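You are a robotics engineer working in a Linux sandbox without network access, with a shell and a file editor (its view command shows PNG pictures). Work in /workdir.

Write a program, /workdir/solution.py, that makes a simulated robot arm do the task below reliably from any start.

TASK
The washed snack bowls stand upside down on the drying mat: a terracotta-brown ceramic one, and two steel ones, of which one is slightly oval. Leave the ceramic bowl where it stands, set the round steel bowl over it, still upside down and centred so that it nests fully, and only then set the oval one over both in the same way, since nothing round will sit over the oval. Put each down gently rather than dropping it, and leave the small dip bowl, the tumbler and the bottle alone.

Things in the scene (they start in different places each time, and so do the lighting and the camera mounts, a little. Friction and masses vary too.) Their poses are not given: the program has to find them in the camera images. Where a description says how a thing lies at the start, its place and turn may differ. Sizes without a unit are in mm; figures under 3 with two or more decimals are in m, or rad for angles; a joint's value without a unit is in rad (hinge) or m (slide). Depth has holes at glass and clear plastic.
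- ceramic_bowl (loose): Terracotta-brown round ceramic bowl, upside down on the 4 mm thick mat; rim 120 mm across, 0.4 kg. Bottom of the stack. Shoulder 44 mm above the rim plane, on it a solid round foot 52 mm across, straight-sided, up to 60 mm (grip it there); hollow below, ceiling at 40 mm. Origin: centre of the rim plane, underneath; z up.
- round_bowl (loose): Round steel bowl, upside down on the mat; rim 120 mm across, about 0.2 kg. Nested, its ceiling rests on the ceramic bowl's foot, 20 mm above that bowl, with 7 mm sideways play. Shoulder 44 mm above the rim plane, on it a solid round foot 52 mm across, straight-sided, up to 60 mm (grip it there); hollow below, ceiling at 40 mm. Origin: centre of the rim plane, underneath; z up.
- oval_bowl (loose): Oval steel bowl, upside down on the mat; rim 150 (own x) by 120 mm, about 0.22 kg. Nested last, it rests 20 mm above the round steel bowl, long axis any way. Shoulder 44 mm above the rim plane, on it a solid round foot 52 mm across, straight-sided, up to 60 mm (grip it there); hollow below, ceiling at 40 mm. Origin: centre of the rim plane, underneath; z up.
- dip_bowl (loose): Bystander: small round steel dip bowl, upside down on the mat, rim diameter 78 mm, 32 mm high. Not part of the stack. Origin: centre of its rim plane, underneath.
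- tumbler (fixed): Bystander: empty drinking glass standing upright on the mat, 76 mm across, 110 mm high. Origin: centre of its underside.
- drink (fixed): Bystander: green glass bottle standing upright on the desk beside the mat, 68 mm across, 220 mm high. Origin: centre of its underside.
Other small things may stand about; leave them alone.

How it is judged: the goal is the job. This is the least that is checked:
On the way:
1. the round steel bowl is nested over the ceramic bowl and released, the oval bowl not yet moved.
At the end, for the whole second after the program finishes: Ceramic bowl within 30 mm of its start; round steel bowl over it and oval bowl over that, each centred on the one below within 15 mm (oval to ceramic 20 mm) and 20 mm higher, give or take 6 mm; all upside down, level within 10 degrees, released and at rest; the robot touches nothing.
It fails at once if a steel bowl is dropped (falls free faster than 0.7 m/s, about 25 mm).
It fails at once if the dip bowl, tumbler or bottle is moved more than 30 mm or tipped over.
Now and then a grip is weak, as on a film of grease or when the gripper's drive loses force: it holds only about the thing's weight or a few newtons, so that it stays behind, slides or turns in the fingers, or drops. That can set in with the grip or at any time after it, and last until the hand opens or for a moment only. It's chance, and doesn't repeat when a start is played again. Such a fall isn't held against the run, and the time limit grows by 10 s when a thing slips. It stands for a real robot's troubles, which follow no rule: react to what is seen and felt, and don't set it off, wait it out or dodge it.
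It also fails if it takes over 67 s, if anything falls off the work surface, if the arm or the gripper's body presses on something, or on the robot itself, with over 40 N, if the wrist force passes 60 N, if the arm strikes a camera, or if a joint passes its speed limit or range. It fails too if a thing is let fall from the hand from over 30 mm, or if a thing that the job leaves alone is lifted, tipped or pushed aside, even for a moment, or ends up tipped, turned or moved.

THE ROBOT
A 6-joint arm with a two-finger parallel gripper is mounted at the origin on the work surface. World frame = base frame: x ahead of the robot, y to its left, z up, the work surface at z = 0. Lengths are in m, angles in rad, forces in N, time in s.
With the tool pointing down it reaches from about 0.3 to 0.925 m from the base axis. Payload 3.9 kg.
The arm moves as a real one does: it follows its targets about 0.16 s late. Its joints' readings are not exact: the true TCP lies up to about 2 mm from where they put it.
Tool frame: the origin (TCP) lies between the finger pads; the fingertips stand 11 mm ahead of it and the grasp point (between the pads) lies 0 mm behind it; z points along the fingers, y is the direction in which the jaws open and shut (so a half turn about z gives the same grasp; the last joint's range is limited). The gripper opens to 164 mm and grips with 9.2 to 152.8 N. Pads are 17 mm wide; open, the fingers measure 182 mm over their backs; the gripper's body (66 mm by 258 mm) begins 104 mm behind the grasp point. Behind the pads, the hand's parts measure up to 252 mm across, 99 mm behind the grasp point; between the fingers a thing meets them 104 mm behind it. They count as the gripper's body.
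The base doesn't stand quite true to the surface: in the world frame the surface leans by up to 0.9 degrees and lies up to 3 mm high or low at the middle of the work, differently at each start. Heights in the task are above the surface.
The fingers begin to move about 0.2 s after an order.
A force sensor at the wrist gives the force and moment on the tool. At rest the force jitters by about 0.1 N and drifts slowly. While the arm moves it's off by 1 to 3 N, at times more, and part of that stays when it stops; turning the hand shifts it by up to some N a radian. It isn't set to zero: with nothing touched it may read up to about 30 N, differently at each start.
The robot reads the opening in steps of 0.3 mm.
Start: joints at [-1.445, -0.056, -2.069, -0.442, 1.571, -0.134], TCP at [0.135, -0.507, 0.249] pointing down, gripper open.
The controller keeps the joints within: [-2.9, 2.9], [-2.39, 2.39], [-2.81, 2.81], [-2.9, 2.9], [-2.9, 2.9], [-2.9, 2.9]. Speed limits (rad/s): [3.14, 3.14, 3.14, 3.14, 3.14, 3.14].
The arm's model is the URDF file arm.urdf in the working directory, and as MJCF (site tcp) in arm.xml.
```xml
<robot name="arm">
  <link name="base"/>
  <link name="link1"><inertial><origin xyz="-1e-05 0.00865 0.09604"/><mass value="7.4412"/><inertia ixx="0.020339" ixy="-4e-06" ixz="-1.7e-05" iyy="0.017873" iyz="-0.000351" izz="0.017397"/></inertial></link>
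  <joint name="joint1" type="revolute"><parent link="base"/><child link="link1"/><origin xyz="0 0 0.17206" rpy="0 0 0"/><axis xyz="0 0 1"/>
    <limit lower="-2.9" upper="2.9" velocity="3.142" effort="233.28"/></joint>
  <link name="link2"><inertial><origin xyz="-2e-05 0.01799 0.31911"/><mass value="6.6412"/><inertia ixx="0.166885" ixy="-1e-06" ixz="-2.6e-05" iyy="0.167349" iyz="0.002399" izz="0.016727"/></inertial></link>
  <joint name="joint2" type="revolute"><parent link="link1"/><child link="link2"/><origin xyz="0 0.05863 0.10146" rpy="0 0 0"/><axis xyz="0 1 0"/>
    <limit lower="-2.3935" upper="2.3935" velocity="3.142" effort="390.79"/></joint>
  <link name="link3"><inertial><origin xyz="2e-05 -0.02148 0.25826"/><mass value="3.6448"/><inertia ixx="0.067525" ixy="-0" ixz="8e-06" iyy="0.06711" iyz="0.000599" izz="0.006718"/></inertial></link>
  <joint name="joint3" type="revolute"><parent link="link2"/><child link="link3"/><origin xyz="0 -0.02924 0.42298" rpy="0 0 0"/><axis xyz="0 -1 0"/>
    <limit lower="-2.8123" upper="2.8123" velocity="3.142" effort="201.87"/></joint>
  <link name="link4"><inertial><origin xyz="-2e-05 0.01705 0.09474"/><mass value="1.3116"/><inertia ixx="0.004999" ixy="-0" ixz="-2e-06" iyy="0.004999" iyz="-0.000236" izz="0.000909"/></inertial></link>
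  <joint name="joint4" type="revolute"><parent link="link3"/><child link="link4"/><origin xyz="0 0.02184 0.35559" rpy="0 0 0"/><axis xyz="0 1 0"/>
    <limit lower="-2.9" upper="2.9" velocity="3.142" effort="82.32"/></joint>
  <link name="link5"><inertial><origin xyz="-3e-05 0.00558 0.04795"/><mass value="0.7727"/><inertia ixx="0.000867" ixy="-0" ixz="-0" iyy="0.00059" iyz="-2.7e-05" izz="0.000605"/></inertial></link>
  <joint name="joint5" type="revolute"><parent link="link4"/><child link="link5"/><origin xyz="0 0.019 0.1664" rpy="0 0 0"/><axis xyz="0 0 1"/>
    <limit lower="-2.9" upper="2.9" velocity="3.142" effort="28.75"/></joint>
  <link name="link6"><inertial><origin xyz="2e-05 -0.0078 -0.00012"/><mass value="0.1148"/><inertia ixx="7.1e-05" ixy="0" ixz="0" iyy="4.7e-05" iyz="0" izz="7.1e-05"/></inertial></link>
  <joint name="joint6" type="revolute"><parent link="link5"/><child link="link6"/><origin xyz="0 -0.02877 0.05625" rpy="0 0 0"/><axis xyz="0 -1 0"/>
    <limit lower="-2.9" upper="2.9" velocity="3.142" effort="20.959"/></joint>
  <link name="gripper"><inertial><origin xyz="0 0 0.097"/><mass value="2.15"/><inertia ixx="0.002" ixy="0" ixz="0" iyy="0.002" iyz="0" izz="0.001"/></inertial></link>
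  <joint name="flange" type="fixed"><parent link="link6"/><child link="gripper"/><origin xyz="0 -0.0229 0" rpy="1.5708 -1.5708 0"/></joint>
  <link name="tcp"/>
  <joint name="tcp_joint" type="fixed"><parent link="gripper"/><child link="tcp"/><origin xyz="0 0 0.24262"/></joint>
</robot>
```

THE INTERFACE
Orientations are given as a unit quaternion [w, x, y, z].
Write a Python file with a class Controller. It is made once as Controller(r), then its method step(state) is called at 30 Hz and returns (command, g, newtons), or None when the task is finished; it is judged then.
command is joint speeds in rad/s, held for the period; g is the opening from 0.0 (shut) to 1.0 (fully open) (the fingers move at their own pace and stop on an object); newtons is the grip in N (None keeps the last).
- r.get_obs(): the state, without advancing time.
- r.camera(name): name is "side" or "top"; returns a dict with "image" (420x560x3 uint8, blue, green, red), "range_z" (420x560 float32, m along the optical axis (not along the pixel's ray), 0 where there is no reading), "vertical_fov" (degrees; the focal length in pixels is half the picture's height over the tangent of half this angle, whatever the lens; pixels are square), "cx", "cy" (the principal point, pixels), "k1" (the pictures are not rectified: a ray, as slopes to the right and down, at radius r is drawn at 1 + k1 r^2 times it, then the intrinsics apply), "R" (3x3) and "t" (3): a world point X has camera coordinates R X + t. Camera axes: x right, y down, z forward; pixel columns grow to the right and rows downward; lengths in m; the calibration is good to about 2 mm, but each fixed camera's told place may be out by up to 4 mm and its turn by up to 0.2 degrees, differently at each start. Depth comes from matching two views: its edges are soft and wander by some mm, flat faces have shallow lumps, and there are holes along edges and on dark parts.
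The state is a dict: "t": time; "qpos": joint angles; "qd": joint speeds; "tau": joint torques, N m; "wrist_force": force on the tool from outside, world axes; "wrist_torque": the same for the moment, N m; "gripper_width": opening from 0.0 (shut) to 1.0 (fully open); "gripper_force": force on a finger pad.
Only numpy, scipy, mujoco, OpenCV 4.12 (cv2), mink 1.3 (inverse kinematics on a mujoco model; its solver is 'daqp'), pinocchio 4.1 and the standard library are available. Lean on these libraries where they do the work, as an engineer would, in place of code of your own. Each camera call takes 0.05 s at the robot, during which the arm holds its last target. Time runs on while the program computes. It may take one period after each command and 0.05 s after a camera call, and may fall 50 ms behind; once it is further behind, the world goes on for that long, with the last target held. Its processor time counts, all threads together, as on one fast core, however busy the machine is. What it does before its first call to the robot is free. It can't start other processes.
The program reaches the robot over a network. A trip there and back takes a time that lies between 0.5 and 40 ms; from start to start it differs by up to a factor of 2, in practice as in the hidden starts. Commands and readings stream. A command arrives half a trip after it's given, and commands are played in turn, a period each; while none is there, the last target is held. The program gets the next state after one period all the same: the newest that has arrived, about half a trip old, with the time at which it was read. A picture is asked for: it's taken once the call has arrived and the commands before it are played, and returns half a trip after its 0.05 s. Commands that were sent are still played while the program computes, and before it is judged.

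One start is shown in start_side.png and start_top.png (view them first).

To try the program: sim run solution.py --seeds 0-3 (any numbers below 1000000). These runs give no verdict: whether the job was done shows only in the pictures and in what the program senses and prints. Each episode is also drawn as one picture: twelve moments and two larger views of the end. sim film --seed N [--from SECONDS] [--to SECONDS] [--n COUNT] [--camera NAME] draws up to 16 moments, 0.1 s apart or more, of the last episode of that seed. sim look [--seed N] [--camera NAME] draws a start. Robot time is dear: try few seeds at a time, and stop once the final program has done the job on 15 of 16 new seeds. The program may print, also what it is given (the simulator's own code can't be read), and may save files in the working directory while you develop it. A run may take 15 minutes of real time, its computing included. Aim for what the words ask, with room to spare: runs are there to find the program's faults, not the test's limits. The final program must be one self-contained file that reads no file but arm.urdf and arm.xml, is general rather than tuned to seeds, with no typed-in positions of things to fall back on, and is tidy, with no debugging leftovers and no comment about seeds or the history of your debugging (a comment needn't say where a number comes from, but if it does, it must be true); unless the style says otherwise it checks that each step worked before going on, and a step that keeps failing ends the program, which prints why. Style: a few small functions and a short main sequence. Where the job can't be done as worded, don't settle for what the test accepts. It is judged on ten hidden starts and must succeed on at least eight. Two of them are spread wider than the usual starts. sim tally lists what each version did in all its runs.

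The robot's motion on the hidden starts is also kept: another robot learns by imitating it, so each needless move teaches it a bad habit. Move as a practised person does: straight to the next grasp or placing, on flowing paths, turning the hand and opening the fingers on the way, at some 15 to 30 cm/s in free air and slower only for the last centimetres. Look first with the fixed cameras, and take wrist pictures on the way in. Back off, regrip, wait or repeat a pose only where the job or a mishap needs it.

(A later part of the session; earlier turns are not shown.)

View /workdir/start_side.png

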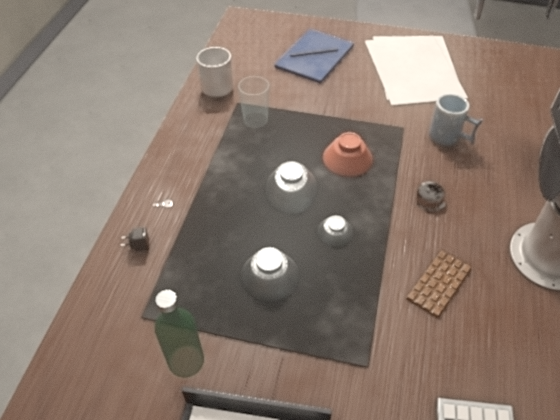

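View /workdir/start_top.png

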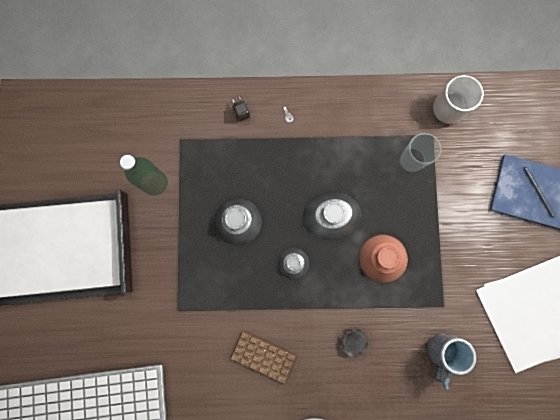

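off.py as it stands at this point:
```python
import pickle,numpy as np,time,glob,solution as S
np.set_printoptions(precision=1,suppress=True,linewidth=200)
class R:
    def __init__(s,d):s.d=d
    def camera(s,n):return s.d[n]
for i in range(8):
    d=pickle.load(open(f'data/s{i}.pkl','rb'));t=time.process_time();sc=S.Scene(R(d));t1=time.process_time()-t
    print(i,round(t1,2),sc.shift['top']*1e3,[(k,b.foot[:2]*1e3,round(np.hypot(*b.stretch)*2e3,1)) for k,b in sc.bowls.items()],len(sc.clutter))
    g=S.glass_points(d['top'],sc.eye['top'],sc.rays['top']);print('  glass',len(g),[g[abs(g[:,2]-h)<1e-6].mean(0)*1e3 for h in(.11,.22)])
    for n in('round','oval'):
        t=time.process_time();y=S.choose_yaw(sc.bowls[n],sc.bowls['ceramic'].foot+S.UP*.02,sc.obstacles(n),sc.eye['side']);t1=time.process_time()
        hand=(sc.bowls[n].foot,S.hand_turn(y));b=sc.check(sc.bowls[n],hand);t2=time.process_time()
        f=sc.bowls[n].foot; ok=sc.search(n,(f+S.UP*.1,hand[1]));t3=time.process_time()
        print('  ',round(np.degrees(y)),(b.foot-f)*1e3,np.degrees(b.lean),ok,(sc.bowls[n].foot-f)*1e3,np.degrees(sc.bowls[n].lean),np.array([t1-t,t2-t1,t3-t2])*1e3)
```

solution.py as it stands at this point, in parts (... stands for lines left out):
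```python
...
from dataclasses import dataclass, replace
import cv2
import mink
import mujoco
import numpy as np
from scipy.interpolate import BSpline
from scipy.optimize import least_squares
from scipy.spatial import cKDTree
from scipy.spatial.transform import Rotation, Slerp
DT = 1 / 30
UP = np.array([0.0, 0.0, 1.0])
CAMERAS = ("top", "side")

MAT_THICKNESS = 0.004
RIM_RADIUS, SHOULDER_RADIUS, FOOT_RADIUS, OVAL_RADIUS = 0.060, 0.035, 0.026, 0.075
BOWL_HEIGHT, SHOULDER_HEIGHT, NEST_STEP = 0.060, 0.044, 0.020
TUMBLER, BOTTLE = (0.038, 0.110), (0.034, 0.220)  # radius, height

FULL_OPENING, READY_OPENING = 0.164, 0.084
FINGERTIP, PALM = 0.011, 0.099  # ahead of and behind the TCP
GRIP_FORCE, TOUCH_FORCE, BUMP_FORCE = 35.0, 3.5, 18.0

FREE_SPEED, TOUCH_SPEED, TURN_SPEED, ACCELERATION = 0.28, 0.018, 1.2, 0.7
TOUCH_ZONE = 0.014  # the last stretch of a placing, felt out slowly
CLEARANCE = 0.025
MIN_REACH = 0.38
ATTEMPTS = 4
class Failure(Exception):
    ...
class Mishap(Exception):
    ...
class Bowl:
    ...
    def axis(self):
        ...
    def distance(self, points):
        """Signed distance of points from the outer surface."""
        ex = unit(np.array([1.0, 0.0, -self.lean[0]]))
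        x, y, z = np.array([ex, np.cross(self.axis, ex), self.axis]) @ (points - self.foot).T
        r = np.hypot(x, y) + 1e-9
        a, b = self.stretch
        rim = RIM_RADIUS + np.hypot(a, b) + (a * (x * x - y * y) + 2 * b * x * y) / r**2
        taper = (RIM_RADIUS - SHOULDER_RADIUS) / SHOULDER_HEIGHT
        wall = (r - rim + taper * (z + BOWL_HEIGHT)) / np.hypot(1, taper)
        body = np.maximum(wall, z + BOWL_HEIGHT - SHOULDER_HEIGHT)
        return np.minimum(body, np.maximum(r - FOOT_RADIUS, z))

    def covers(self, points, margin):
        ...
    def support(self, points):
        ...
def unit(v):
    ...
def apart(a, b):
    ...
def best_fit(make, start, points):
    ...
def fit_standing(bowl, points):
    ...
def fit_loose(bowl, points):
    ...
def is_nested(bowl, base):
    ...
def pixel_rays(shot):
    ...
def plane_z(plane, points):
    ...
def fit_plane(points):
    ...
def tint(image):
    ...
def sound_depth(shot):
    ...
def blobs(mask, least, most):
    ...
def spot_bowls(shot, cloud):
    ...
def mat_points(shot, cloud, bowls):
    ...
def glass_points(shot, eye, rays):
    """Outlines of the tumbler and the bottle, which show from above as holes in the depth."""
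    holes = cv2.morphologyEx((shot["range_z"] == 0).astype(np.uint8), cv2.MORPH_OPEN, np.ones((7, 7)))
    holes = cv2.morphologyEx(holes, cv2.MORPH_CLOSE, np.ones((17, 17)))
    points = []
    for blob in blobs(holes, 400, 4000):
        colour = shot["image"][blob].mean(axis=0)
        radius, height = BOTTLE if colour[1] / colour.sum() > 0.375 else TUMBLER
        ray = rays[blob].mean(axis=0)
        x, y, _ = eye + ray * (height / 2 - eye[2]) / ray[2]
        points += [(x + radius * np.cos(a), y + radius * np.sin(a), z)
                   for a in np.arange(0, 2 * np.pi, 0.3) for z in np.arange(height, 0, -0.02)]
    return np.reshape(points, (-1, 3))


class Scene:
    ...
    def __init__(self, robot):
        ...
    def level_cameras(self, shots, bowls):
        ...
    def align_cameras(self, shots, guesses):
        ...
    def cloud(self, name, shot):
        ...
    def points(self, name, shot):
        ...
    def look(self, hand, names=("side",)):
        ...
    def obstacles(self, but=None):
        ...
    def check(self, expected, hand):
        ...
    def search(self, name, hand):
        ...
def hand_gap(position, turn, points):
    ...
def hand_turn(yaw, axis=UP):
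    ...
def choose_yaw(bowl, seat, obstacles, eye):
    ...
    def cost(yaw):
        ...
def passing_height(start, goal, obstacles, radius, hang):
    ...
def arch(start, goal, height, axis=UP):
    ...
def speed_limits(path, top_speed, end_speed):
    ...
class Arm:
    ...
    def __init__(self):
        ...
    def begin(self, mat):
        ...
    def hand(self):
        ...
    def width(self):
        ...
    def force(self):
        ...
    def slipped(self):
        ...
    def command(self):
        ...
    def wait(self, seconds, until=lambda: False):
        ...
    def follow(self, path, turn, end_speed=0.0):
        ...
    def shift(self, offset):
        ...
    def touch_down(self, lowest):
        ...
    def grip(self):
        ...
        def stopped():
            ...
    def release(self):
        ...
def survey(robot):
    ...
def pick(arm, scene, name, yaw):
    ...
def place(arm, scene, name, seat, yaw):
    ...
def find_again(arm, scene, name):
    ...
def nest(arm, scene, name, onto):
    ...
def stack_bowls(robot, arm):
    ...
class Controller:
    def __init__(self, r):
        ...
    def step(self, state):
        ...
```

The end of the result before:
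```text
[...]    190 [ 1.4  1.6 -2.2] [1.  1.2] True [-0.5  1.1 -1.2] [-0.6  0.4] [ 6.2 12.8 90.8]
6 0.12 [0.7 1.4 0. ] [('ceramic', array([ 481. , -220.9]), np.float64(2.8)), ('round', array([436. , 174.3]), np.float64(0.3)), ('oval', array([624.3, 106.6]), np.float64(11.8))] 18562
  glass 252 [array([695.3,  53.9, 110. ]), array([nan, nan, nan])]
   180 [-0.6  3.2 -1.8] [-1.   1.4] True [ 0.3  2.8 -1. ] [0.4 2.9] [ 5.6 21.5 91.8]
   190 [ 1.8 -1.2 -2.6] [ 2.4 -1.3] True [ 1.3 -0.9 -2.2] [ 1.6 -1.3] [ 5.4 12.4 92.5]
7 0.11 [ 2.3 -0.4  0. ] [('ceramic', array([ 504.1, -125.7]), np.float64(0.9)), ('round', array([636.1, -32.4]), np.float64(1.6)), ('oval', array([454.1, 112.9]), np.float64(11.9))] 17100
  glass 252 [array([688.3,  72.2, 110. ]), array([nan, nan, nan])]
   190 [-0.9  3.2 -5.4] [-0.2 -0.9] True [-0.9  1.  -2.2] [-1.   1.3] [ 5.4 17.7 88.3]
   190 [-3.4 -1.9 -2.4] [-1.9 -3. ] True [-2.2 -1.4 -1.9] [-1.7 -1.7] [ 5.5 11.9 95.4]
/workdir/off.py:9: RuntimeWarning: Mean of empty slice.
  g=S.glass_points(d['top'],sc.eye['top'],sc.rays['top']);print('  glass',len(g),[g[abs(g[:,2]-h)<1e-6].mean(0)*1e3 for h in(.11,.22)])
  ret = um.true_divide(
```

```bash
cd /workdir; python3 - <<'E'
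s=open('solution.py').read()
s=s.replace('''    points = []
    for blob in blobs(holes, 400, 4000):
        colour = shot["image"][blob].mean(axis=0)
        radius, height = BOTTLE if colour[1] / colour.sum() > 0.375 else TUMBLER
''','''    green = tint(shot["image"])[..., 1]
    points = []
    for rank, blob in enumerate(sorted(blobs(holes, 400, 4000), key=lambda b: -green[b].mean())):
        radius, height = BOTTLE if rank == 0 else TUMBLER
''')
s=s.replace("np.maximum(r - FOOT_RADIUS, z))\n","np.maximum(r - FOOT_RADIUS, z)) + DEPTH_BLUR\n")
s=s.replace("# radius, height\n","# radius, height\nDEPTH_BLUR = 0.001  # soft depth edges shave about this much off a bowl\n")
open('solution.py','w').write(s)
E
OMP_NUM_THREADS=1 OPENBLAS_NUM_THREADS=1 python3 off.py
cat > tail.py <<'E'

import pickle, time
_C=Controller
_chk=Scene.check
def chk(self,e,h):
    b=_chk(self,e,h)
    print('t%.2f check'%ARM.state['t'],None if b is None else (np.round((b.foot-e.foot)*1e3,1),np.round(np.degrees(b.lean),1)),'hand',np.round((h[0]-e.foot)*1e3,1),'w %.1f'%(ARM.width*1e3));return b
Scene.check=chk
_s=Scene.search
def srch(self,n,h):
    ok=_s(self,n,h);print('t%.2f search'%ARM.state['t'],ok,{k:(np.round(b.foot*1e3).tolist(),np.round(np.degrees(np.arctan(b.lean))).tolist()) for k,b in self.bowls.items()});return ok
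Scene.search=srch
_sv=survey
def survey(r):
    global SC
    SC=_sv(r);print({k:np.round(b.foot[:2]*1e3).tolist() for k,b in SC.bowls.items()},[round(float(np.hypot(*b.stretch))*2e3,1) for b in SC.bowls.values()]);return SC
class RR:
    def __init__(s,r):s.r=r;s.shots=[]
    def camera(s,n):
        c=s.r.camera(n);s.shots.append((n,ARM.state['t'],c));return c
class Controller(_C):
    def __init__(s,r):
        global ARM
        s.rr=RR(r);super().__init__(s.rr);ARM=s.arm;s.log=[]
    def hook(s,o,st):return o
    def step(s,st):
        o=super().step(st);a=s.arm
        if o is not None:
            o=s.hook(o,st)
            s.log.append(np.r_[st['t'],a.position,a.hand[0],a.force,a.width,st['gripper_force'],o[1],o[0],st['qpos']])
        else:
            s.rr.camera('side');k='%d'%int(abs(s.rr.shots[0][2]['t'][0])*1e8);print('log',k)
            pickle.dump((np.array(s.log),s.rr.shots),open('log_%s.pkl'%k,'wb'))
        return o
E
cat solution.py tail.py > dev.py; sim run dev.py --seeds 0-1; ls pics
```

```text
0 0.13 [-3.4 -0.   0. ] [('ceramic', array([ 485.5, -219.5]), np.float64(2.4)), ('round', array([643.6, -54.4]), np.float64(0.7)), ('oval', array([505.5, 148.1]), np.float64(12.7))] 15158
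  glass 357 [array([ 709.4, -288.2,  110. ]), array([616.9, 372.8, 220. ])]
   190 [ 0.1  1.6 -0.2] [-0.2  2.2] True [-0.7  1.1 -0.7] [-0.7  1.2] [ 6.1 10.4 97.1]
   190 [-0.2 -0.6  0.5] [-0.6 -0.6] True [ 0.3 -0.7 -0.5] [ 0.2 -0.4] [ 6.  10.3 93.7]
1 0.13 [ 1.2 -4.4  0. ] [('ceramic', array([665. ,  62.9]), np.float64(3.3)), ('round', array([ 591.9, -230.6]), np.float64(1.1)), ('oval', array([463.2, 134.5]), np.float64(12.7))] 17541
  glass 357 [array([ 726.1, -250.9,  110. ]), array([679.7, 380.3, 220. ])]
   190 [3.1 3.9 2.1] [3.4 3.1] True [0.1 1.2 1.6] [-0.2  2. ] [  6.2  13.7 100.3]
   190 [2.  0.2 0.3] [1.7 1.8] True [4.5 0.9 0.1] [4.1 0.8] [  5.8  12.1 101.6]
2 0.11 [1.4 0.1 0. ] [('ceramic', array([462.7, 215.1]), np.float64(1.6)), ('round', array([590.7, 112.1]), np.float64(1.4)), ('oval', array([ 541.9, -157.7]), np.float64(11.9))] 15321
  glass 357 [array([ 716.8, -274.7,  110. ]), array([647.5, 374.5, 220. ])]
   190 [-1.3 -1.  -0.8] [-1.8 -2.7] True [ 0.5 -2.6 -0.6] [ 0.3 -2.7] [ 5.8 11.3 95.5]
   190 [ 1.2  0.7 -0.5] [ 0.9 -0.4] True [ 1.2 -1.  -0.9] [ 1.5 -0.8] [ 5.5  8.7 92.2]
3 0.11 [-1.9  3.8  0. ] [('ceramic', array([686.9,  87.9]), np.float64(3.2)), ('round', array([ 446.7, -171.6]), np.float64(2.0)), ('oval', array([479.6, 264.5]), np.float64(11.0))] 15438
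  glass 357 [array([ 695.7, -254.5,  110. ]), array([632., 384., 220.])]
   190 [-2.5  2.  -1.8] [-2.3 -2.4] True [-1.6 -0.2 -0.3] [-1.9 -0.6] [ 6.  13.7 94.7]
   190 [-0.6 -3.3 -0.2] [-2.  -1.4] True [-0.8 -2.5 -0.3] [-0.9 -2. ] [  6.5  10.9 101.4]
4 0.15 [1.9 1.7 0. ] [('ceramic', array([616.7, 203.5]), np.float64(1.7)), ('round', array([587.9,  -3. ]), np.float64(1.9)), ('oval', array([ 611.5, -180.7]), np.float64(12.5))] 14435
  glass 357 [array([ 732.1, -284.3,  110. ]), array([646.9, 384.8, 220. ])]
   190 [-3.   0.8  0. ] [-2.2  2.3] True [ 0.4  0.9 -0.5] [0.1 1.4] [ 6.  14.1 98.9]
   190 [-1.6  1.4 -2.2] [-1.  -2.2] True [0.6 1.1 0.5] [0.1 1.7] [  6.4  10.9 103. ]
5 0.11 [1.4 0.1 0. ] [('ceramic', array([ 420.9, -240.4]), np.float64(2.6)), ('round', array([550.7, 106.8]), np.float64(1.8)), ('oval', array([697.2, -53.5]), np.float64(13.0))] 15432
  glass 357 [array([ 715. , -266.7,  110. ]), array([628.6, 384.2, 220. ])]
   190 [-2.4  1.2 -0.6] [-1.   0.3] True [-1.4  0.2  0.3] [-1.8  0.5] [ 6.4 17.1 88.3]
   190 [ 0.3  1.2 -0.6] [-0.2  1.6] True [-1.4 -0.3  0.1] [-1.5 -0.4] [ 6.5 11.  95.9]
6 0.14 [0.6 2.1 0. ] [('ceramic', array([ 480.9, -219.9]), np.float64(3.3)), ('round', array([435.9, 175. ]), np.float64(1.0)), ('oval', array([623.9, 107.1]), np.float64(12.9))] 18666
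  glass 357 [array([ 732.6, -277.6,  110. ]), array([647.9, 369.2, 220. ])]
   180 [-0.8  2.6 -0. ] [-1.4  2.1] True [0.3 2.5 0.1] [0.4 3.1] [ 6.1 15.7 98.7]
   190 [ 1.9 -1.6 -1.8] [ 2.4 -1.1] True [ 1.8 -0.2 -0.8] [ 1.9 -0.5] [ 5.7 12.8 91.3]
7 0.12 [2.2 0.2 0. ] [('ceramic', array([ 503.9, -125. ]), np.float64(1.1)), ('round', array([635.9, -31.6]), np.float64(2.3)), ('oval', array([453.9, 113.4]), np.float64(13.3))] 17212
  glass 357 [array([ 729.4, -240.9,  110. ]), array([634.5, 368.5, 220. ])]
   190 [-0.4  2.6 -3.9] [-0.1 -0.4] True [-1.9  1.1 -1. ] [-2.1  1.9] [ 5.9 19.3 90.2]
   190 [-2.7 -1.4 -1. ] [-1.6 -1.9] True [-1.2 -1.7 -0.7] [-1.  -1.7] [ 6.  17.5 99.7]
seed 0: ran (15.67 s, 0.12 s of it while the program computed)
  peaks (forces smoothed over 0.04 s; joint_speed as a share of its limit): {'wrist_N': 12.57, 'joint_speed': 0.26}
  printed:
    {'ceramic': [486.0, -220.0], 'round': [644.0, -54.0], 'oval': [505.0, 148.0]} [2.4, 0.7, 12.7]
    t4.00 check (array([-0.9,  1.3,  0.4]), array([-2.3,  1.1])) hand [0.4 0.3 0.6] w 51.1
    t6.83 check (array([2.8, 1.7, 3.6]), array([-0.4,  4.6])) hand [0.4 0.1 6.9] w 68.1
    t9.78 check (array([0.3, 0.1, 1.2]), array([-0.9,  0.7])) hand [ 0.3 -0.1  0.5] w 51.1
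    t13.57 check (array([ 3.3, -2.6, -0.9]), array([-0.2, -4.2])) hand [-0.3 -0.1  0.1] w 68.6
    done: both steel bowls are nested
    log 5865963
seed 1: ran (14.73 s, 0.12 s of it while the program computed)
  peaks (forces smoothed over 0.04 s; joint_speed as a share of its limit): {'wrist_N': 12.61, 'joint_speed': 0.3}
  printed:
    {'ceramic': [665.0, 63.0], 'round': [592.0, -231.0], 'oval': [463.0, 134.0]} [3.3, 1.1, 12.7]
    t3.49 check (array([ 1.3, -1.2, -1.6]), array([ 1.2, -3.3])) hand [0.5 0.1 0.6] w 51.1
    t7.02 check (array([ 3. , -3.5,  0.5]), array([ 3.3, -2.4])) hand [-0.6 -0.1 -0.7] w 68.6
    t9.42 check (array([-2.3, -1.4,  0.3]), array([ 0.3, -0.3])) hand [0.6 0.1 0.7] w 51.1
    t12.64 check (array([-1.1, -3.9,  0.5]), array([-0. , -2.9])) hand [ 1.7  0.3 -0.1] w 68.6
    done: both steel bowls are nested
    log 7927967
seed 0 drawn, picture: /workdir/pics/film_10_0.png
seed 1 drawn, picture: /workdir/pics/film_10_1.png
2 run
film_10_0.png
film_10_1.png
```

View /workdir/pics/film_10_0.png

```bash
cd /workdir; python3 -c "import matplotlib" ; cat > pl.py <<'E'
import pickle,sys,numpy as np
L,_=pickle.load(open(f'log_{sys.argv[1]}.pkl','rb'))
a,b=map(float,sys.argv[2:4]);st=int(sys.argv[4]) if len(sys.argv)>4 else 1
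for r in L[(L[:,0]>a)&(L[:,0]<b)][::st]:
    print('%.2f'%r[0],'cmd',*('%.1f'%x for x in r[1:4]*1e3),'| meas',*('%.1f'%x for x in r[4:7]*1e3),'| F',*('%.1f'%x for x in r[7:10]-L[0,7:10]),'| w %.1f %.1f %.2f'%(r[10]*1e3,r[11],r[12]))
E
python3 pl.py 5865963 3.2 7.2; echo; python3 pl.py 5865963 12 13.7;echo; python3 pl.py 7927967 11.2 12.7
```

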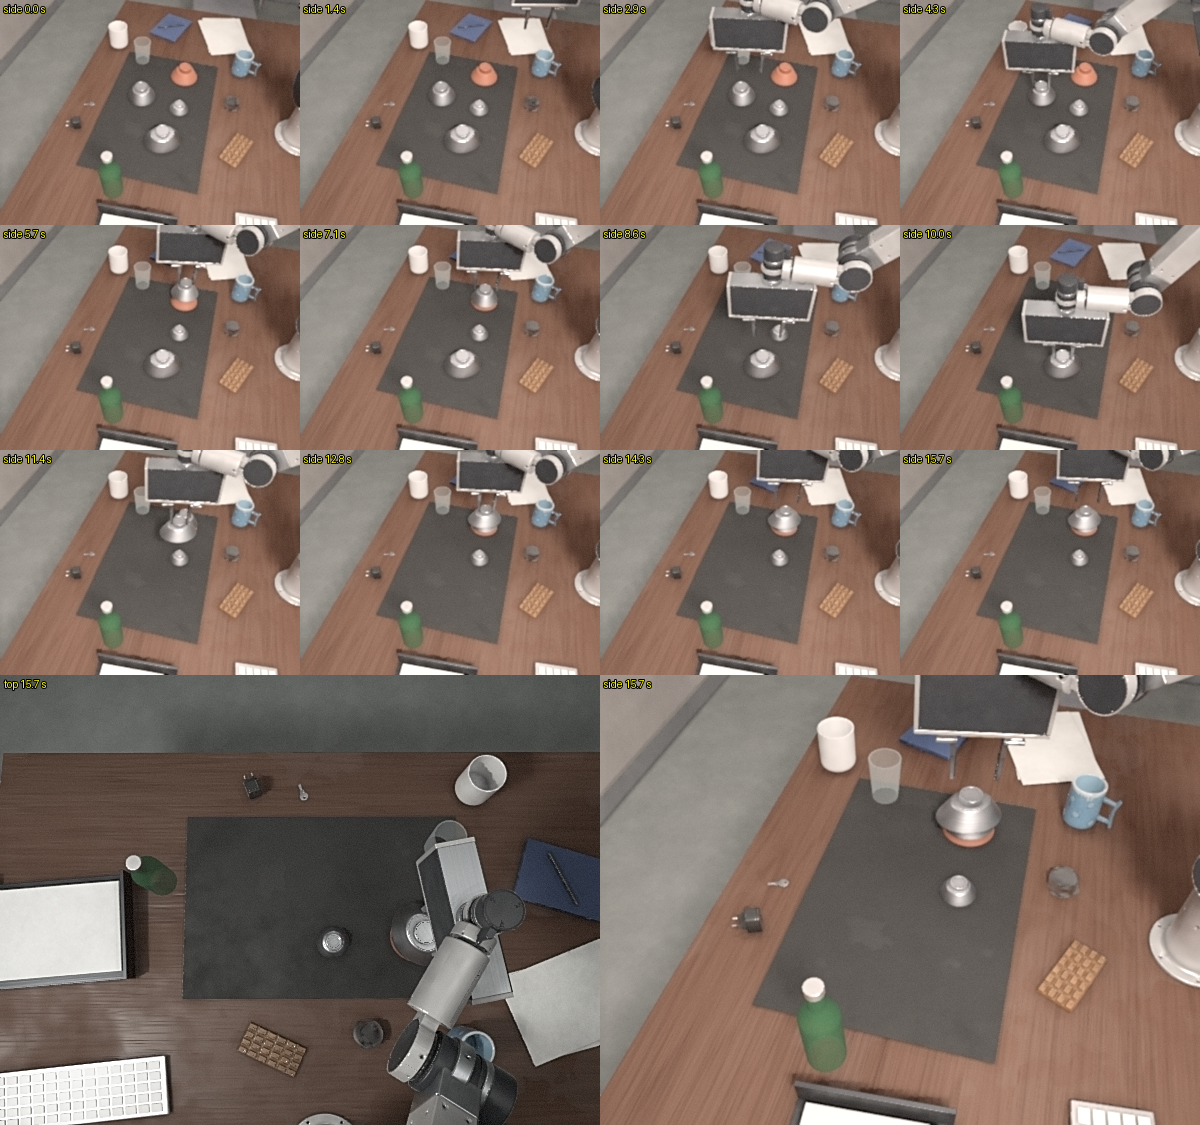

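```text
3.23 cmd 643.6 -54.4 66.2 | meas 643.6 -54.6 91.8 | F 0.9 -0.0 -1.5 | w 84.0 0.0 0.51
3.27 cmd 643.6 -54.4 64.2 | meas 643.7 -54.4 86.3 | F 0.6 0.2 -0.9 | w 84.0 0.0 0.51
3.30 cmd 643.6 -54.4 62.6 | meas 643.7 -54.2 81.4 | F 0.4 -0.1 -1.6 | w 84.0 0.0 0.51
3.33 cmd 643.6 -54.4 61.2 | meas 643.8 -54.2 77.2 | F 0.5 -0.1 -1.6 | w 84.0 0.0 0.51
3.37 cmd 643.6 -54.4 60.3 | meas 643.8 -54.1 73.6 | F 0.1 -0.4 -1.1 | w 84.0 0.0 0.51
3.40 cmd 643.6 -54.4 60.0 | meas 643.9 -54.1 70.6 | F -0.1 -0.2 -0.7 | w 84.0 0.0 0.51
3.43 cmd 643.6 -54.4 60.0 | meas 643.9 -54.2 68.1 | F 0.2 0.1 -0.6 | w 84.0 0.0 0.00
3.47 cmd 643.6 -54.4 60.0 | meas 644.0 -54.2 66.0 | F 0.1 0.3 -0.8 | w 84.0 0.0 0.00
3.50 cmd 643.6 -54.4 60.0 | meas 644.0 -54.2 64.4 | F 0.4 0.3 -1.1 | w 84.0 0.0 0.00
3.53 cmd 643.6 -54.4 60.0 | meas 644.0 -54.2 63.1 | F 0.4 0.3 -1.1 | w 84.0 0.0 0.00
3.57 cmd 643.6 -54.4 60.0 | meas 644.0 -54.2 62.3 | F 0.2 -0.2 -0.6 | w 84.0 0.0 0.00
3.60 cmd 643.6 -54.4 60.0 | meas 644.0 -54.2 61.7 | F 0.0 0.2 -0.7 | w 84.0 0.0 0.00
3.63 cmd 643.6 -54.4 60.0 | meas 644.0 -54.2 61.4 | F 0.0 -0.0 -0.6 | w 84.0 0.0 0.00
3.67 cmd 643.6 -54.4 60.0 | meas 644.1 -54.2 61.2 | F 0.3 -0.0 -0.3 | w 83.0 0.0 0.00
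3.70 cmd 643.6 -54.4 60.0 | meas 644.1 -54.2 61.1 | F 0.2 0.1 -0.2 | w 79.9 0.0 0.00
3.73 cmd 643.6 -54.4 60.0 | meas 644.1 -54.2 61.0 | F 0.3 0.1 -0.2 | w 75.8 0.0 0.00
3.77 cmd 643.6 -54.4 60.0 | meas 644.1 -54.2 60.9 | F 0.2 0.0 -0.1 | w 71.4 0.0 0.00
3.80 cmd 643.6 -54.4 60.0 | meas 644.1 -54.2 60.8 | F 0.3 -0.0 -0.1 | w 66.5 0.0 0.00
3.83 cmd 643.6 -54.4 60.0 | meas 644.1 -54.2 60.7 | F 0.2 -0.1 -0.1 | w 61.9 0.0 0.00
3.87 cmd 643.6 -54.4 60.0 | meas 644.1 -54.2 60.7 | F 0.3 -0.0 -0.2 | w 57.0 0.0 0.00
3.90 cmd 643.6 -54.4 60.0 | meas 644.0 -54.2 60.6 | F -1.6 -0.9 1.0 | w 51.9 1.1 0.00
3.93 cmd 643.6 -54.4 60.0 | meas 644.0 -54.2 60.6 | F -0.7 -0.2 1.2 | w 51.1 35.0 0.00
3.97 cmd 643.6 -54.4 60.0 | meas 644.0 -54.2 60.6 | F -0.8 -0.2 1.9 | w 51.1 35.0 0.00
4.00 cmd 643.6 -54.4 60.8 | meas 644.0 -54.2 60.6 | F -1.0 -0.1 2.2 | w 51.1 35.0 0.00
4.09 cmd 643.6 -54.4 62.3 | meas 644.0 -54.2 60.6 | F -1.7 0.1 3.3 | w 51.1 35.0 0.00
4.12 cmd 643.6 -54.4 64.7 | meas 644.0 -54.2 60.6 | F -1.8 0.1 3.5 | w 51.1 35.0 0.00
4.16 cmd 643.6 -54.4 67.8 | meas 644.0 -54.2 60.6 | F -1.7 0.5 3.6 | w 51.1 35.0 0.00
4.19 cmd 643.6 -54.4 71.7 | meas 644.0 -54.2 60.6 | F 1.8 0.1 -0.8 | w 51.1 35.0 0.00
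4.22 cmd 643.6 -54.4 76.3 | meas 643.5 -54.1 60.7 | F 0.9 -0.2 -3.3 | w 51.1 35.0 0.00
4.26 cmd 643.6 -54.4 81.8 | meas 642.7 -54.1 61.3 | F 0.1 -0.2 -3.9 | w 51.1 35.0 0.00
4.29 cmd 643.6 -54.4 88.0 | meas 642.1 -54.0 62.7 | F -0.5 0.3 -4.8 | w 51.1 35.0 0.00
4.33 cmd 643.6 -54.4 95.0 | meas 641.9 -54.0 65.2 | F -0.6 0.2 -4.7 | w 51.1 35.0 0.00
4.36 cmd 643.6 -54.4 102.8 | meas 642.1 -54.0 68.8 | F -0.0 0.1 -4.8 | w 51.1 35.0 0.00
4.39 cmd 643.6 -54.4 110.9 | meas 642.3 -54.1 73.1 | F -0.1 0.5 -3.9 | w 51.1 35.0 0.00
4.42 cmd 643.6 -54.4 118.2 | meas 642.5 -54.2 78.2 | F -0.1 0.1 -3.8 | w 51.1 35.0 0.00
4.46 cmd 643.4 -54.7 124.7 | meas 642.6 -54.2 83.9 | F 0.8 0.4 -4.1 | w 51.1 35.0 0.00
4.49 cmd 642.2 -55.9 130.2 | meas 642.7 -54.2 90.3 | F 0.3 0.5 -3.8 | w 51.1 35.0 0.00
4.53 cmd 640.2 -58.0 134.8 | meas 642.8 -54.2 97.2 | F 0.5 0.7 -3.1 | w 51.1 35.0 0.00
4.56 cmd 637.2 -61.2 138.6 | meas 643.0 -54.3 104.3 | F 1.0 1.3 -2.6 | w 51.1 35.0 0.00
4.59 cmd 633.2 -65.4 141.6 | meas 643.1 -54.5 111.3 | F 1.5 0.8 -1.9 | w 51.1 35.0 0.00
4.62 cmd 628.3 -70.5 143.6 | meas 642.7 -55.1 117.9 | F 2.1 0.9 -0.9 | w 51.1 35.0 0.00
4.66 cmd 622.8 -76.3 144.7 | meas 641.8 -56.2 123.8 | F 2.2 1.3 -0.7 | w 51.1 35.0 0.00
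4.69 cmd 616.6 -82.7 145.0 | meas 640.1 -58.0 129.0 | F 0.3 1.5 -1.1 | w 51.1 35.0 0.00
4.72 cmd 610.2 -89.4 145.0 | meas 638.0 -60.8 133.8 | F 2.2 2.1 -0.5 | w 51.1 35.0 0.00
4.76 cmd 603.7 -96.2 145.0 | meas 635.1 -64.4 137.8 | F 2.1 1.5 0.3 | w 51.1 35.0 0.00
4.79 cmd 597.3 -102.9 145.0 | meas 631.3 -68.8 140.8 | F 1.9 1.6 -0.2 | w 51.1 35.0 0.00
4.83 cmd 590.8 -109.7 145.0 | meas 626.5 -73.8 142.7 | F 1.8 1.4 -1.0 | w 51.1 35.0 0.00
4.86 cmd 584.4 -116.4 145.0 | meas 621.0 -79.4 143.9 | F 1.9 0.4 -0.8 | w 51.1 35.0 0.00
4.89 cmd 577.9 -123.2 145.0 | meas 615.0 -85.4 144.4 | F 0.9 0.6 -1.4 | w 51.1 35.0 0.00
4.92 cmd 571.5 -129.9 145.0 | meas 608.8 -91.6 144.7 | F 0.7 0.7 -1.6 | w 51.1 35.0 0.00
4.96 cmd 565.0 -136.7 145.0 | meas 602.5 -98.1 144.9 | F 0.6 0.4 -1.7 | w 51.1 35.0 0.00
4.99 cmd 558.6 -143.4 145.0 | meas 596.2 -104.7 145.1 | F 1.3 0.3 -2.0 | w 51.1 35.0 0.00
5.03 cmd 552.1 -150.2 145.0 | meas 589.9 -111.3 145.2 | F 0.8 0.1 -2.4 | w 51.1 35.0 0.00
5.06 cmd 545.7 -156.9 145.0 | meas 583.6 -118.0 145.2 | F 0.3 -0.4 -2.7 | w 51.1 35.0 0.00
5.09 cmd 539.2 -163.7 145.0 | meas 577.1 -124.7 145.3 | F -0.1 0.3 -3.0 | w 51.1 35.0 0.00
5.12 cmd 532.8 -170.4 145.0 | meas 570.7 -131.5 145.3 | F -0.9 -0.0 -2.8 | w 51.1 35.0 0.00
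5.16 cmd 526.3 -177.2 145.0 | meas 564.3 -138.2 145.3 | F -0.7 -0.5 -3.5 | w 51.1 35.0 0.00
5.19 cmd 519.9 -183.9 145.0 | meas 557.9 -145.0 145.3 | F -0.0 -1.0 -2.5 | w 51.4 28.2 0.00
5.22 cmd 513.5 -190.7 145.0 | meas 551.5 -151.7 145.4 | F 1.1 -0.7 -1.9 | w 51.4 19.4 0.00
5.26 cmd 507.5 -196.9 144.8 | meas 545.1 -158.4 145.4 | F 0.5 -0.5 -1.3 | w 51.4 17.7 0.00
5.29 cmd 502.1 -202.5 144.2 | meas 538.6 -165.2 145.4 | F 0.7 -0.4 -3.2 | w 50.9 35.1 0.00
5.33 cmd 497.3 -207.6 142.9 | meas 532.1 -171.9 145.3 | F -0.1 0.0 -3.1 | w 50.6 35.0 0.00
5.36 cmd 493.2 -211.9 140.9 | meas 525.7 -178.6 145.3 | F -0.1 -0.1 -1.8 | w 50.6 35.0 0.00
5.39 cmd 489.8 -215.3 138.2 | meas 519.6 -185.2 145.2 | F -0.8 -0.0 -2.4 | w 50.6 35.0 0.00
5.42 cmd 487.6 -217.7 134.8 | meas 513.7 -191.4 144.9 | F -0.8 -0.7 -1.8 | w 50.6 35.0 0.00
5.46 cmd 486.3 -219.1 130.8 | meas 508.3 -197.2 144.3 | F -1.3 -1.2 -0.9 | w 50.6 35.0 0.00
5.49 cmd 485.9 -219.4 126.0 | meas 503.3 -202.4 143.2 | F -1.3 -1.8 -0.4 | w 50.6 35.0 0.00
5.53 cmd 485.9 -219.4 120.4 | meas 499.0 -207.0 141.5 | F -1.5 -1.9 -0.2 | w 50.6 35.0 0.00
5.56 cmd 485.9 -219.4 115.0 | meas 495.4 -210.8 139.4 | F -1.8 -1.6 -0.1 | w 50.6 35.0 0.00
5.59 cmd 485.9 -219.4 110.4 | meas 492.7 -213.8 136.8 | F -2.1 -1.4 -0.1 | w 50.6 35.0 0.00
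5.62 cmd 485.9 -219.4 106.6 | meas 490.8 -215.9 133.4 | F -1.3 -1.2 -0.5 | w 50.6 35.0 0.00
5.66 cmd 485.9 -219.4 103.4 | meas 489.4 -217.4 129.3 | F -0.3 -0.9 -0.9 | w 50.6 35.0 0.00
5.69 cmd 485.9 -219.4 100.9 | meas 488.5 -218.3 124.7 | F -0.1 -0.7 -1.3 | w 50.6 35.0 0.00
5.72 cmd 485.9 -219.4 98.7 | meas 487.8 -218.8 120.1 | F 0.3 -0.9 -2.0 | w 50.6 35.0 0.00
5.76 cmd 485.9 -219.4 97.0 | meas 487.2 -219.1 115.6 | F 0.0 -0.6 -2.9 | w 50.6 35.0 0.00
5.79 cmd 485.9 -219.4 95.6 | meas 486.9 -219.2 111.6 | F 0.2 -0.7 -2.9 | w 50.6 35.0 0.00
5.83 cmd 485.9 -219.4 94.4 | meas 486.6 -219.3 108.1 | F 0.3 -0.4 -3.1 | w 50.6 35.0 0.00
5.86 cmd 485.9 -219.4 94.0 | meas 486.5 -219.4 105.1 | F 0.3 -0.2 -3.1 | w 50.6 35.0 0.00
5.89 cmd 485.9 -219.4 93.4 | meas 486.4 -219.4 102.5 | F 0.2 -0.5 -2.7 | w 50.6 35.0 0.00
5.92 cmd 485.9 -219.4 92.8 | meas 486.4 -219.4 100.3 | F 0.6 -0.0 -2.5 | w 50.6 35.0 0.00
5.96 cmd 485.9 -219.4 92.2 | meas 486.4 -219.4 98.6 | F 0.5 0.1 -2.8 | w 50.6 35.0 0.00
5.99 cmd 485.9 -219.4 91.6 | meas 486.4 -219.4 97.2 | F 0.5 0.5 -2.7 | w 50.6 35.0 0.00
6.03 cmd 485.9 -219.4 91.0 | meas 486.4 -219.5 96.0 | F 0.2 0.4 -2.3 | w 50.6 35.0 0.00
6.06 cmd 485.9 -219.4 90.4 | meas 486.4 -219.5 95.1 | F 0.4 0.2 -2.4 | w 50.6 35.0 0.00
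6.09 cmd 485.9 -219.4 89.8 | meas 486.4 -219.5 94.3 | F 0.4 0.3 -2.4 | w 50.6 35.0 0.00
6.12 cmd 485.9 -219.4 89.2 | meas 486.4 -219.5 93.6 | F 0.3 0.2 -2.3 | w 50.6 35.0 0.00
6.16 cmd 485.9 -219.4 88.6 | meas 486.4 -219.5 92.9 | F 0.2 0.2 -2.1 | w 50.6 35.0 0.00
6.19 cmd 485.9 -219.4 88.0 | meas 486.4 -219.5 92.2 | F 0.2 -0.1 -2.2 | w 50.6 35.0 0.00
6.22 cmd 485.9 -219.4 87.4 | meas 486.4 -219.5 91.5 | F 0.1 -0.2 -2.2 | w 50.6 35.0 0.00
6.26 cmd 485.9 -219.4 86.8 | meas 486.4 -219.5 90.9 | F 0.1 -0.1 -2.2 | w 50.6 35.0 0.00
6.29 cmd 485.9 -219.4 86.2 | meas 486.4 -219.4 90.2 | F 0.1 -0.1 -2.1 | w 50.6 35.0 0.00
6.33 cmd 485.9 -219.4 85.6 | meas 486.3 -219.4 89.6 | F 0.1 -0.1 -1.9 | w 50.6 35.0 0.00
6.36 cmd 485.9 -219.4 85.0 | meas 486.3 -219.4 88.9 | F 0.3 0.1 -2.2 | w 50.6 35.0 0.00
6.39 cmd 485.9 -219.4 84.4 | meas 486.3 -219.4 88.3 | F 0.3 -0.0 -2.1 | w 50.6 35.0 0.00
6.42 cmd 485.9 -219.4 83.8 | meas 486.3 -219.4 87.7 | F 0.0 0.1 -2.3 | w 50.6 35.0 0.00
6.46 cmd 485.9 -219.4 87.3 | meas 486.5 -219.6 87.3 | F -2.8 2.0 8.9 | w 50.6 35.0 0.51
6.49 cmd 485.9 -219.4 87.3 | meas 487.0 -219.9 87.3 | F -2.7 1.8 11.2 | w 50.6 35.0 0.51
6.53 cmd 485.9 -219.4 87.3 | meas 487.4 -220.2 87.2 | F -3.2 1.9 14.7 | w 50.6 35.0 0.51
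6.56 cmd 485.9 -219.4 87.3 | meas 487.5 -220.3 87.2 | F -2.7 1.9 11.4 | w 50.6 35.0 0.51
6.59 cmd 485.9 -219.4 87.3 | meas 487.4 -220.2 87.3 | F 1.8 -0.2 5.8 | w 50.6 35.0 0.51
6.62 cmd 485.9 -219.4 87.3 | meas 487.2 -220.1 87.3 | F 1.5 -0.6 4.3 | w 50.6 35.0 0.51
6.66 cmd 485.9 -219.4 87.3 | meas 487.0 -220.0 87.3 | F 1.7 -0.5 3.8 | w 50.6 35.0 0.51
6.69 cmd 485.9 -219.4 87.3 | meas 486.8 -219.9 87.4 | F 2.0 -0.9 2.9 | w 51.9 1.0 0.51
6.72 cmd 485.9 -219.4 87.3 | meas 486.4 -219.7 87.1 | F 0.7 0.0 0.2 | w 54.7 0.0 0.51
6.76 cmd 485.9 -219.4 87.3 | meas 486.1 -219.5 86.9 | F -0.0 0.2 -0.3 | w 58.8 0.0 0.51
6.79 cmd 485.9 -219.4 87.3 | meas 486.0 -219.4 86.8 | F 0.1 0.2 -0.2 | w 63.2 0.0 0.51
6.83 cmd 485.9 -219.4 88.1 | meas 485.9 -219.4 86.9 | F 0.2 0.2 -0.0 | w 68.1 0.0 0.51
6.92 cmd 485.9 -219.4 89.6 | meas 485.9 -219.4 87.0 | F 0.0 0.1 0.0 | w 80.4 0.0 0.51
6.95 cmd 485.9 -219.4 92.0 | meas 485.9 -219.4 87.1 | F 0.2 0.2 0.1 | w 82.2 0.0 0.51
6.98 cmd 485.9 -219.4 95.1 | meas 485.8 -219.3 87.1 | F 0.3 0.1 -0.2 | w 83.0 0.0 0.51
7.02 cmd 485.9 -219.4 99.0 | meas 485.6 -219.2 87.4 | F 0.1 0.2 -1.0 | w 83.5 0.0 0.51
7.05 cmd 485.9 -219.4 103.6 | meas 485.4 -219.1 88.1 | F 0.1 -0.1 -1.1 | w 83.8 0.0 0.51
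7.08 cmd 485.9 -219.4 108.8 | meas 485.3 -219.0 89.4 | F 0.3 0.2 -1.3 | w 84.0 0.0 0.51
7.12 cmd 485.9 -219.4 113.1 | meas 485.3 -219.1 91.4 | F 0.0 0.4 -1.2 | w 84.0 0.0 0.51
7.15 cmd 485.9 -219.4 116.6 | meas 485.4 -219.1 94.2 | F 0.4 0.4 -1.0 | w 84.0 0.0 0.51
7.18 cmd 486.0 -219.0 119.3 | meas 485.5 -219.2 97.6 | F -0.0 0.4 -0.7 | w 84.0 0.0 0.51

12.01 cmd 486.7 -218.7 125.1 | meas 487.9 -213.8 150.0 | F 0.5 -2.4 -1.0 | w 51.1 35.0 0.00
12.04 cmd 486.7 -218.7 122.2 | meas 488.0 -215.6 146.2 | F 0.4 -1.5 -1.3 | w 51.1 35.0 0.00
12.07 cmd 486.7 -218.7 119.9 | meas 487.9 -216.6 141.9 | F 0.7 -0.6 -2.2 | w 51.1 35.0 0.00
12.11 cmd 486.7 -218.7 117.9 | meas 487.7 -217.2 137.4 | F 0.5 -0.7 -2.8 | w 51.1 35.0 0.00
12.14 cmd 486.7 -218.7 116.3 | meas 487.5 -217.5 133.2 | F 0.6 -0.4 -3.6 | w 51.1 35.0 0.00
12.18 cmd 486.7 -218.7 115.0 | meas 487.4 -217.7 129.5 | F 0.3 -0.2 -3.8 | w 51.1 35.0 0.00
12.21 cmd 486.7 -218.7 114.1 | meas 487.3 -217.8 126.2 | F 0.2 -0.4 -3.1 | w 51.1 35.0 0.00
12.24 cmd 486.7 -218.7 114.0 | meas 487.3 -217.9 123.4 | F 0.3 0.4 -3.3 | w 51.1 35.0 0.00
12.28 cmd 486.7 -218.7 113.4 | meas 487.3 -218.0 121.0 | F 0.1 0.5 -3.4 | w 51.1 35.0 0.00
12.31 cmd 486.7 -218.7 112.8 | meas 487.2 -218.1 119.1 | F 0.4 0.1 -3.2 | w 51.1 35.0 0.00
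12.34 cmd 486.7 -218.7 112.2 | meas 487.2 -218.1 117.5 | F 0.3 0.3 -3.0 | w 51.1 35.0 0.00
12.38 cmd 486.7 -218.7 111.6 | meas 487.2 -218.2 116.4 | F 0.1 0.2 -3.0 | w 51.1 35.0 0.00
12.41 cmd 486.7 -218.7 111.0 | meas 487.2 -218.3 115.5 | F -0.1 0.3 -2.8 | w 51.1 35.0 0.00
12.44 cmd 486.7 -218.7 110.4 | meas 487.3 -218.4 114.7 | F 0.0 0.4 -2.3 | w 51.1 35.0 0.00
12.47 cmd 486.7 -218.7 109.8 | meas 487.3 -218.4 114.0 | F 0.1 0.3 -2.1 | w 51.1 35.0 0.00
12.51 cmd 486.7 -218.7 109.2 | meas 487.3 -218.5 113.4 | F 0.4 0.5 -2.4 | w 51.1 35.0 0.00
12.54 cmd 486.7 -218.7 108.6 | meas 487.3 -218.5 112.7 | F 0.3 0.3 -2.2 | w 51.1 35.0 0.00
12.57 cmd 486.7 -218.7 108.0 | meas 487.2 -218.6 112.1 | F 0.4 0.3 -2.2 | w 51.1 35.0 0.00
12.61 cmd 486.7 -218.7 107.4 | meas 487.2 -218.6 111.4 | F 0.3 0.4 -2.2 | w 51.1 35.0 0.00
12.64 cmd 486.7 -218.7 106.8 | meas 487.2 -218.7 110.8 | F 0.2 0.2 -2.1 | w 51.1 35.0 0.00
12.68 cmd 486.7 -218.7 106.2 | meas 487.1 -218.7 110.1 | F 0.2 0.0 -2.4 | w 51.1 35.0 0.00
12.71 cmd 486.7 -218.7 105.6 | meas 487.1 -218.7 109.5 | F 0.3 -0.0 -2.2 | w 51.1 35.0 0.00
12.74 cmd 486.7 -218.7 105.0 | meas 487.1 -218.7 108.9 | F 0.3 0.0 -2.1 | w 51.1 35.0 0.00
12.78 cmd 486.7 -218.7 104.4 | meas 487.0 -218.8 108.3 | F 0.3 0.3 -2.4 | w 51.1 35.0 0.00
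12.81 cmd 486.7 -218.7 103.8 | meas 487.0 -218.8 107.6 | F 0.4 0.5 -2.3 | w 51.1 35.0 0.00
12.84 cmd 486.7 -218.7 103.2 | meas 487.0 -218.8 107.0 | F 0.2 0.1 -2.1 | w 51.1 35.0 0.00
12.88 cmd 486.7 -218.7 102.6 | meas 487.0 -218.8 106.4 | F 0.2 0.2 -2.2 | w 51.1 35.0 0.00
12.91 cmd 486.7 -218.7 102.0 | meas 487.0 -218.8 105.8 | F 0.3 -0.0 -2.3 | w 51.1 35.0 0.00
12.94 cmd 486.7 -218.7 101.4 | meas 487.0 -218.8 105.2 | F 0.3 -0.1 -2.2 | w 51.1 35.0 0.00
12.97 cmd 486.7 -218.7 100.8 | meas 486.9 -218.8 104.6 | F 0.5 -0.1 -2.1 | w 51.1 35.0 0.00
13.01 cmd 486.7 -218.7 100.2 | meas 486.9 -218.8 104.0 | F 0.5 -0.2 -2.2 | w 51.1 35.0 0.00
13.04 cmd 486.7 -218.7 99.6 | meas 486.9 -218.8 103.3 | F 0.4 -0.0 -2.1 | w 51.1 35.0 0.00
13.07 cmd 486.7 -218.7 99.0 | meas 486.9 -218.8 102.7 | F 0.6 0.2 -2.3 | w 51.1 35.0 0.00
13.11 cmd 486.7 -218.7 98.4 | meas 486.9 -218.8 102.1 | F 0.4 0.3 -2.3 | w 51.1 35.0 0.00
13.14 cmd 486.7 -218.7 97.8 | meas 486.9 -218.8 101.5 | F 0.4 -0.1 -2.2 | w 51.1 35.0 0.00
13.18 cmd 486.7 -218.7 97.2 | meas 486.9 -218.8 100.9 | F 0.2 0.2 -2.2 | w 51.1 35.0 0.00
13.21 cmd 486.7 -218.7 100.5 | meas 487.0 -218.9 100.5 | F -2.7 2.0 8.4 | w 51.1 35.0 0.51
13.24 cmd 486.7 -218.7 100.5 | meas 487.6 -219.2 100.5 | F -1.2 1.0 8.8 | w 51.1 35.0 0.51
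13.28 cmd 486.7 -218.7 100.5 | meas 488.0 -219.6 100.4 | F -1.5 1.1 11.6 | w 51.1 35.0 0.51
13.31 cmd 486.7 -218.7 100.5 | meas 488.1 -219.6 100.5 | F -1.4 1.1 8.9 | w 51.1 35.0 0.51
13.34 cmd 486.7 -218.7 100.5 | meas 488.1 -219.6 100.5 | F 1.5 -0.2 6.0 | w 51.1 35.0 0.51
13.38 cmd 486.7 -218.7 100.5 | meas 487.9 -219.5 100.5 | F 1.4 -0.5 4.7 | w 51.1 35.0 0.51
13.41 cmd 486.7 -218.7 100.5 | meas 487.7 -219.4 100.5 | F 1.1 -0.6 4.2 | w 51.1 35.0 0.51
13.44 cmd 486.7 -218.7 100.5 | meas 487.4 -219.2 100.5 | F 0.6 -0.1 1.5 | w 52.4 0.0 0.51
13.47 cmd 486.7 -218.7 100.5 | meas 487.1 -219.0 100.2 | F 0.0 -0.0 0.1 | w 55.2 0.0 0.51
13.51 cmd 486.7 -218.7 100.5 | meas 486.8 -218.8 100.1 | F 0.0 0.2 -0.2 | w 59.3 0.0 0.51
13.54 cmd 486.7 -218.7 100.5 | meas 486.7 -218.8 100.0 | F -0.0 0.2 -0.0 | w 63.7 0.0 0.51
13.57 cmd 486.7 -218.7 101.3 | meas 486.7 -218.8 100.1 | F 0.2 0.1 -0.0 | w 68.6 0.0 0.51
13.67 cmd 486.7 -218.7 102.8 | meas 486.6 -218.7 100.2 | F 0.3 0.1 0.1 | w 80.7 0.0 0.51

11.21 cmd 668.2 61.5 117.2 | meas 667.1 63.1 135.4 | F 0.6 -0.3 -2.8 | w 51.1 35.0 0.00
11.24 cmd 668.2 61.5 115.8 | meas 667.3 63.0 131.3 | F 0.2 0.5 -3.5 | w 51.1 35.0 0.00
11.28 cmd 668.2 61.5 114.6 | meas 667.5 62.9 127.7 | F 0.1 0.4 -3.8 | w 51.1 35.0 0.00
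11.31 cmd 668.2 61.5 114.0 | meas 667.6 62.8 124.6 | F -0.3 0.6 -3.7 | w 51.1 35.0 0.00
11.34 cmd 668.2 61.5 113.4 | meas 667.7 62.7 122.0 | F -0.2 0.6 -3.6 | w 51.1 35.0 0.00
11.38 cmd 668.2 61.5 112.8 | meas 667.9 62.5 119.9 | F 0.3 0.1 -3.4 | w 51.1 35.0 0.00
11.41 cmd 668.2 61.5 112.2 | meas 668.0 62.4 118.1 | F 0.2 -0.0 -4.0 | w 51.1 35.0 0.00
11.44 cmd 668.2 61.5 111.6 | meas 668.1 62.3 116.8 | F -0.2 -0.5 -3.6 | w 51.1 35.0 0.00
11.47 cmd 668.2 61.5 111.0 | meas 668.2 62.2 115.7 | F 0.0 -0.3 -3.4 | w 51.1 35.0 0.00
11.51 cmd 668.2 61.5 110.4 | meas 668.3 62.1 114.9 | F 0.1 -0.3 -3.2 | w 51.1 35.0 0.00
11.54 cmd 668.2 61.5 109.8 | meas 668.4 62.0 114.1 | F -0.3 -0.1 -2.7 | w 51.1 35.0 0.00
11.57 cmd 668.2 61.5 109.2 | meas 668.5 61.9 113.5 | F -0.0 -0.1 -2.8 | w 51.1 35.0 0.00
11.61 cmd 668.2 61.5 108.6 | meas 668.5 61.8 112.8 | F -0.3 -0.0 -2.8 | w 51.1 35.0 0.00
11.64 cmd 668.2 61.5 108.0 | meas 668.5 61.8 112.2 | F -0.1 -0.2 -2.7 | w 51.1 35.0 0.00
11.68 cmd 668.2 61.5 107.4 | meas 668.5 61.7 111.5 | F -0.2 -0.3 -2.8 | w 51.1 35.0 0.00
11.71 cmd 668.2 61.5 106.8 | meas 668.5 61.7 110.9 | F -0.1 -0.3 -2.8 | w 51.1 35.0 0.00
11.74 cmd 668.2 61.5 106.2 | meas 668.5 61.6 110.2 | F 0.1 -0.2 -2.7 | w 51.1 35.0 0.00
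11.78 cmd 668.2 61.5 105.6 | meas 668.5 61.6 109.6 | F -0.1 0.1 -2.8 | w 51.1 35.0 0.00
11.81 cmd 668.2 61.5 105.0 | meas 668.5 61.6 109.0 | F -0.2 0.0 -2.8 | w 51.1 35.0 0.00
11.84 cmd 668.2 61.5 104.4 | meas 668.5 61.6 108.3 | F -0.2 -0.4 -2.4 | w 51.1 35.0 0.00
11.88 cmd 668.2 61.5 103.8 | meas 668.5 61.5 107.7 | F -0.3 -0.1 -2.6 | w 51.1 35.0 0.00
11.91 cmd 668.2 61.5 103.2 | meas 668.5 61.5 107.1 | F -0.2 0.0 -2.5 | w 51.1 35.0 0.00
11.94 cmd 668.2 61.5 102.6 | meas 668.5 61.5 106.5 | F 0.0 -0.2 -2.6 | w 51.1 35.0 0.00
11.97 cmd 668.2 61.5 102.0 | meas 668.5 61.5 105.9 | F -0.1 -0.4 -2.5 | w 51.1 35.0 0.00
12.01 cmd 668.2 61.5 101.4 | meas 668.5 61.5 105.2 | F 0.2 -0.4 -2.7 | w 51.1 35.0 0.00
12.04 cmd 668.2 61.5 100.8 | meas 668.5 61.5 104.6 | F 0.2 -0.1 -2.6 | w 51.1 35.0 0.00
12.07 cmd 668.2 61.5 100.2 | meas 668.5 61.5 104.0 | F 0.1 0.0 -2.9 | w 51.1 35.0 0.00
12.11 cmd 668.2 61.5 99.6 | meas 668.5 61.5 103.4 | F -0.1 -0.1 -2.9 | w 51.1 35.0 0.00
12.14 cmd 668.2 61.5 99.0 | meas 668.5 61.5 102.8 | F -0.1 0.1 -2.8 | w 51.1 35.0 0.00
12.18 cmd 668.2 61.5 98.4 | meas 668.5 61.5 102.2 | F -0.2 0.0 -2.7 | w 51.1 35.0 0.00
12.21 cmd 668.2 61.5 97.8 | meas 668.5 61.5 101.6 | F -0.1 0.1 -2.5 | w 51.1 35.0 0.00
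12.24 cmd 668.2 61.5 97.2 | meas 668.5 61.5 101.0 | F -0.2 0.1 -2.4 | w 51.1 35.0 0.00
12.28 cmd 668.2 61.5 100.4 | meas 668.5 61.5 100.4 | F -2.2 0.2 2.9 | w 51.1 35.0 0.51
12.31 cmd 668.2 61.5 100.4 | meas 669.0 61.5 100.4 | F -1.2 0.0 5.3 | w 51.1 35.0 0.51
12.34 cmd 668.2 61.5 100.4 | meas 669.4 61.5 100.4 | F -1.7 -0.1 8.6 | w 51.1 35.0 0.51
12.38 cmd 668.2 61.5 100.4 | meas 669.5 61.5 100.4 | F -2.1 -0.1 6.2 | w 51.1 35.0 0.51
12.41 cmd 668.2 61.5 100.4 | meas 669.5 61.4 100.4 | F -1.2 -0.0 6.4 | w 51.1 35.0 0.51
12.44 cmd 668.2 61.5 100.4 | meas 669.4 61.4 100.4 | F 1.6 0.0 3.9 | w 51.1 35.0 0.51
12.47 cmd 668.2 61.5 100.4 | meas 669.3 61.4 100.4 | F 1.3 -0.0 3.8 | w 51.1 35.0 0.51
12.51 cmd 668.2 61.5 100.4 | meas 669.1 61.4 100.4 | F 0.6 0.1 2.0 | w 52.2 0.0 0.51
12.54 cmd 668.2 61.5 100.4 | meas 668.7 61.4 100.1 | F -0.3 -0.0 0.2 | w 55.2 0.0 0.51
12.57 cmd 668.2 61.5 100.4 | meas 668.4 61.5 99.9 | F -0.2 0.1 0.0 | w 59.3 0.0 0.51
12.61 cmd 668.2 61.5 100.4 | meas 668.3 61.5 99.8 | F -0.2 0.2 0.1 | w 63.7 0.0 0.51
12.64 cmd 668.2 61.5 101.2 | meas 668.3 61.5 99.9 | F -0.2 0.1 0.2 | w 68.6 0.0 0.51
Traceback (most recent call last):
  File "<string>", line 1, in <module>
    import matplotlib
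ModuleNotFoundError: No module named 'matplotlib'
```

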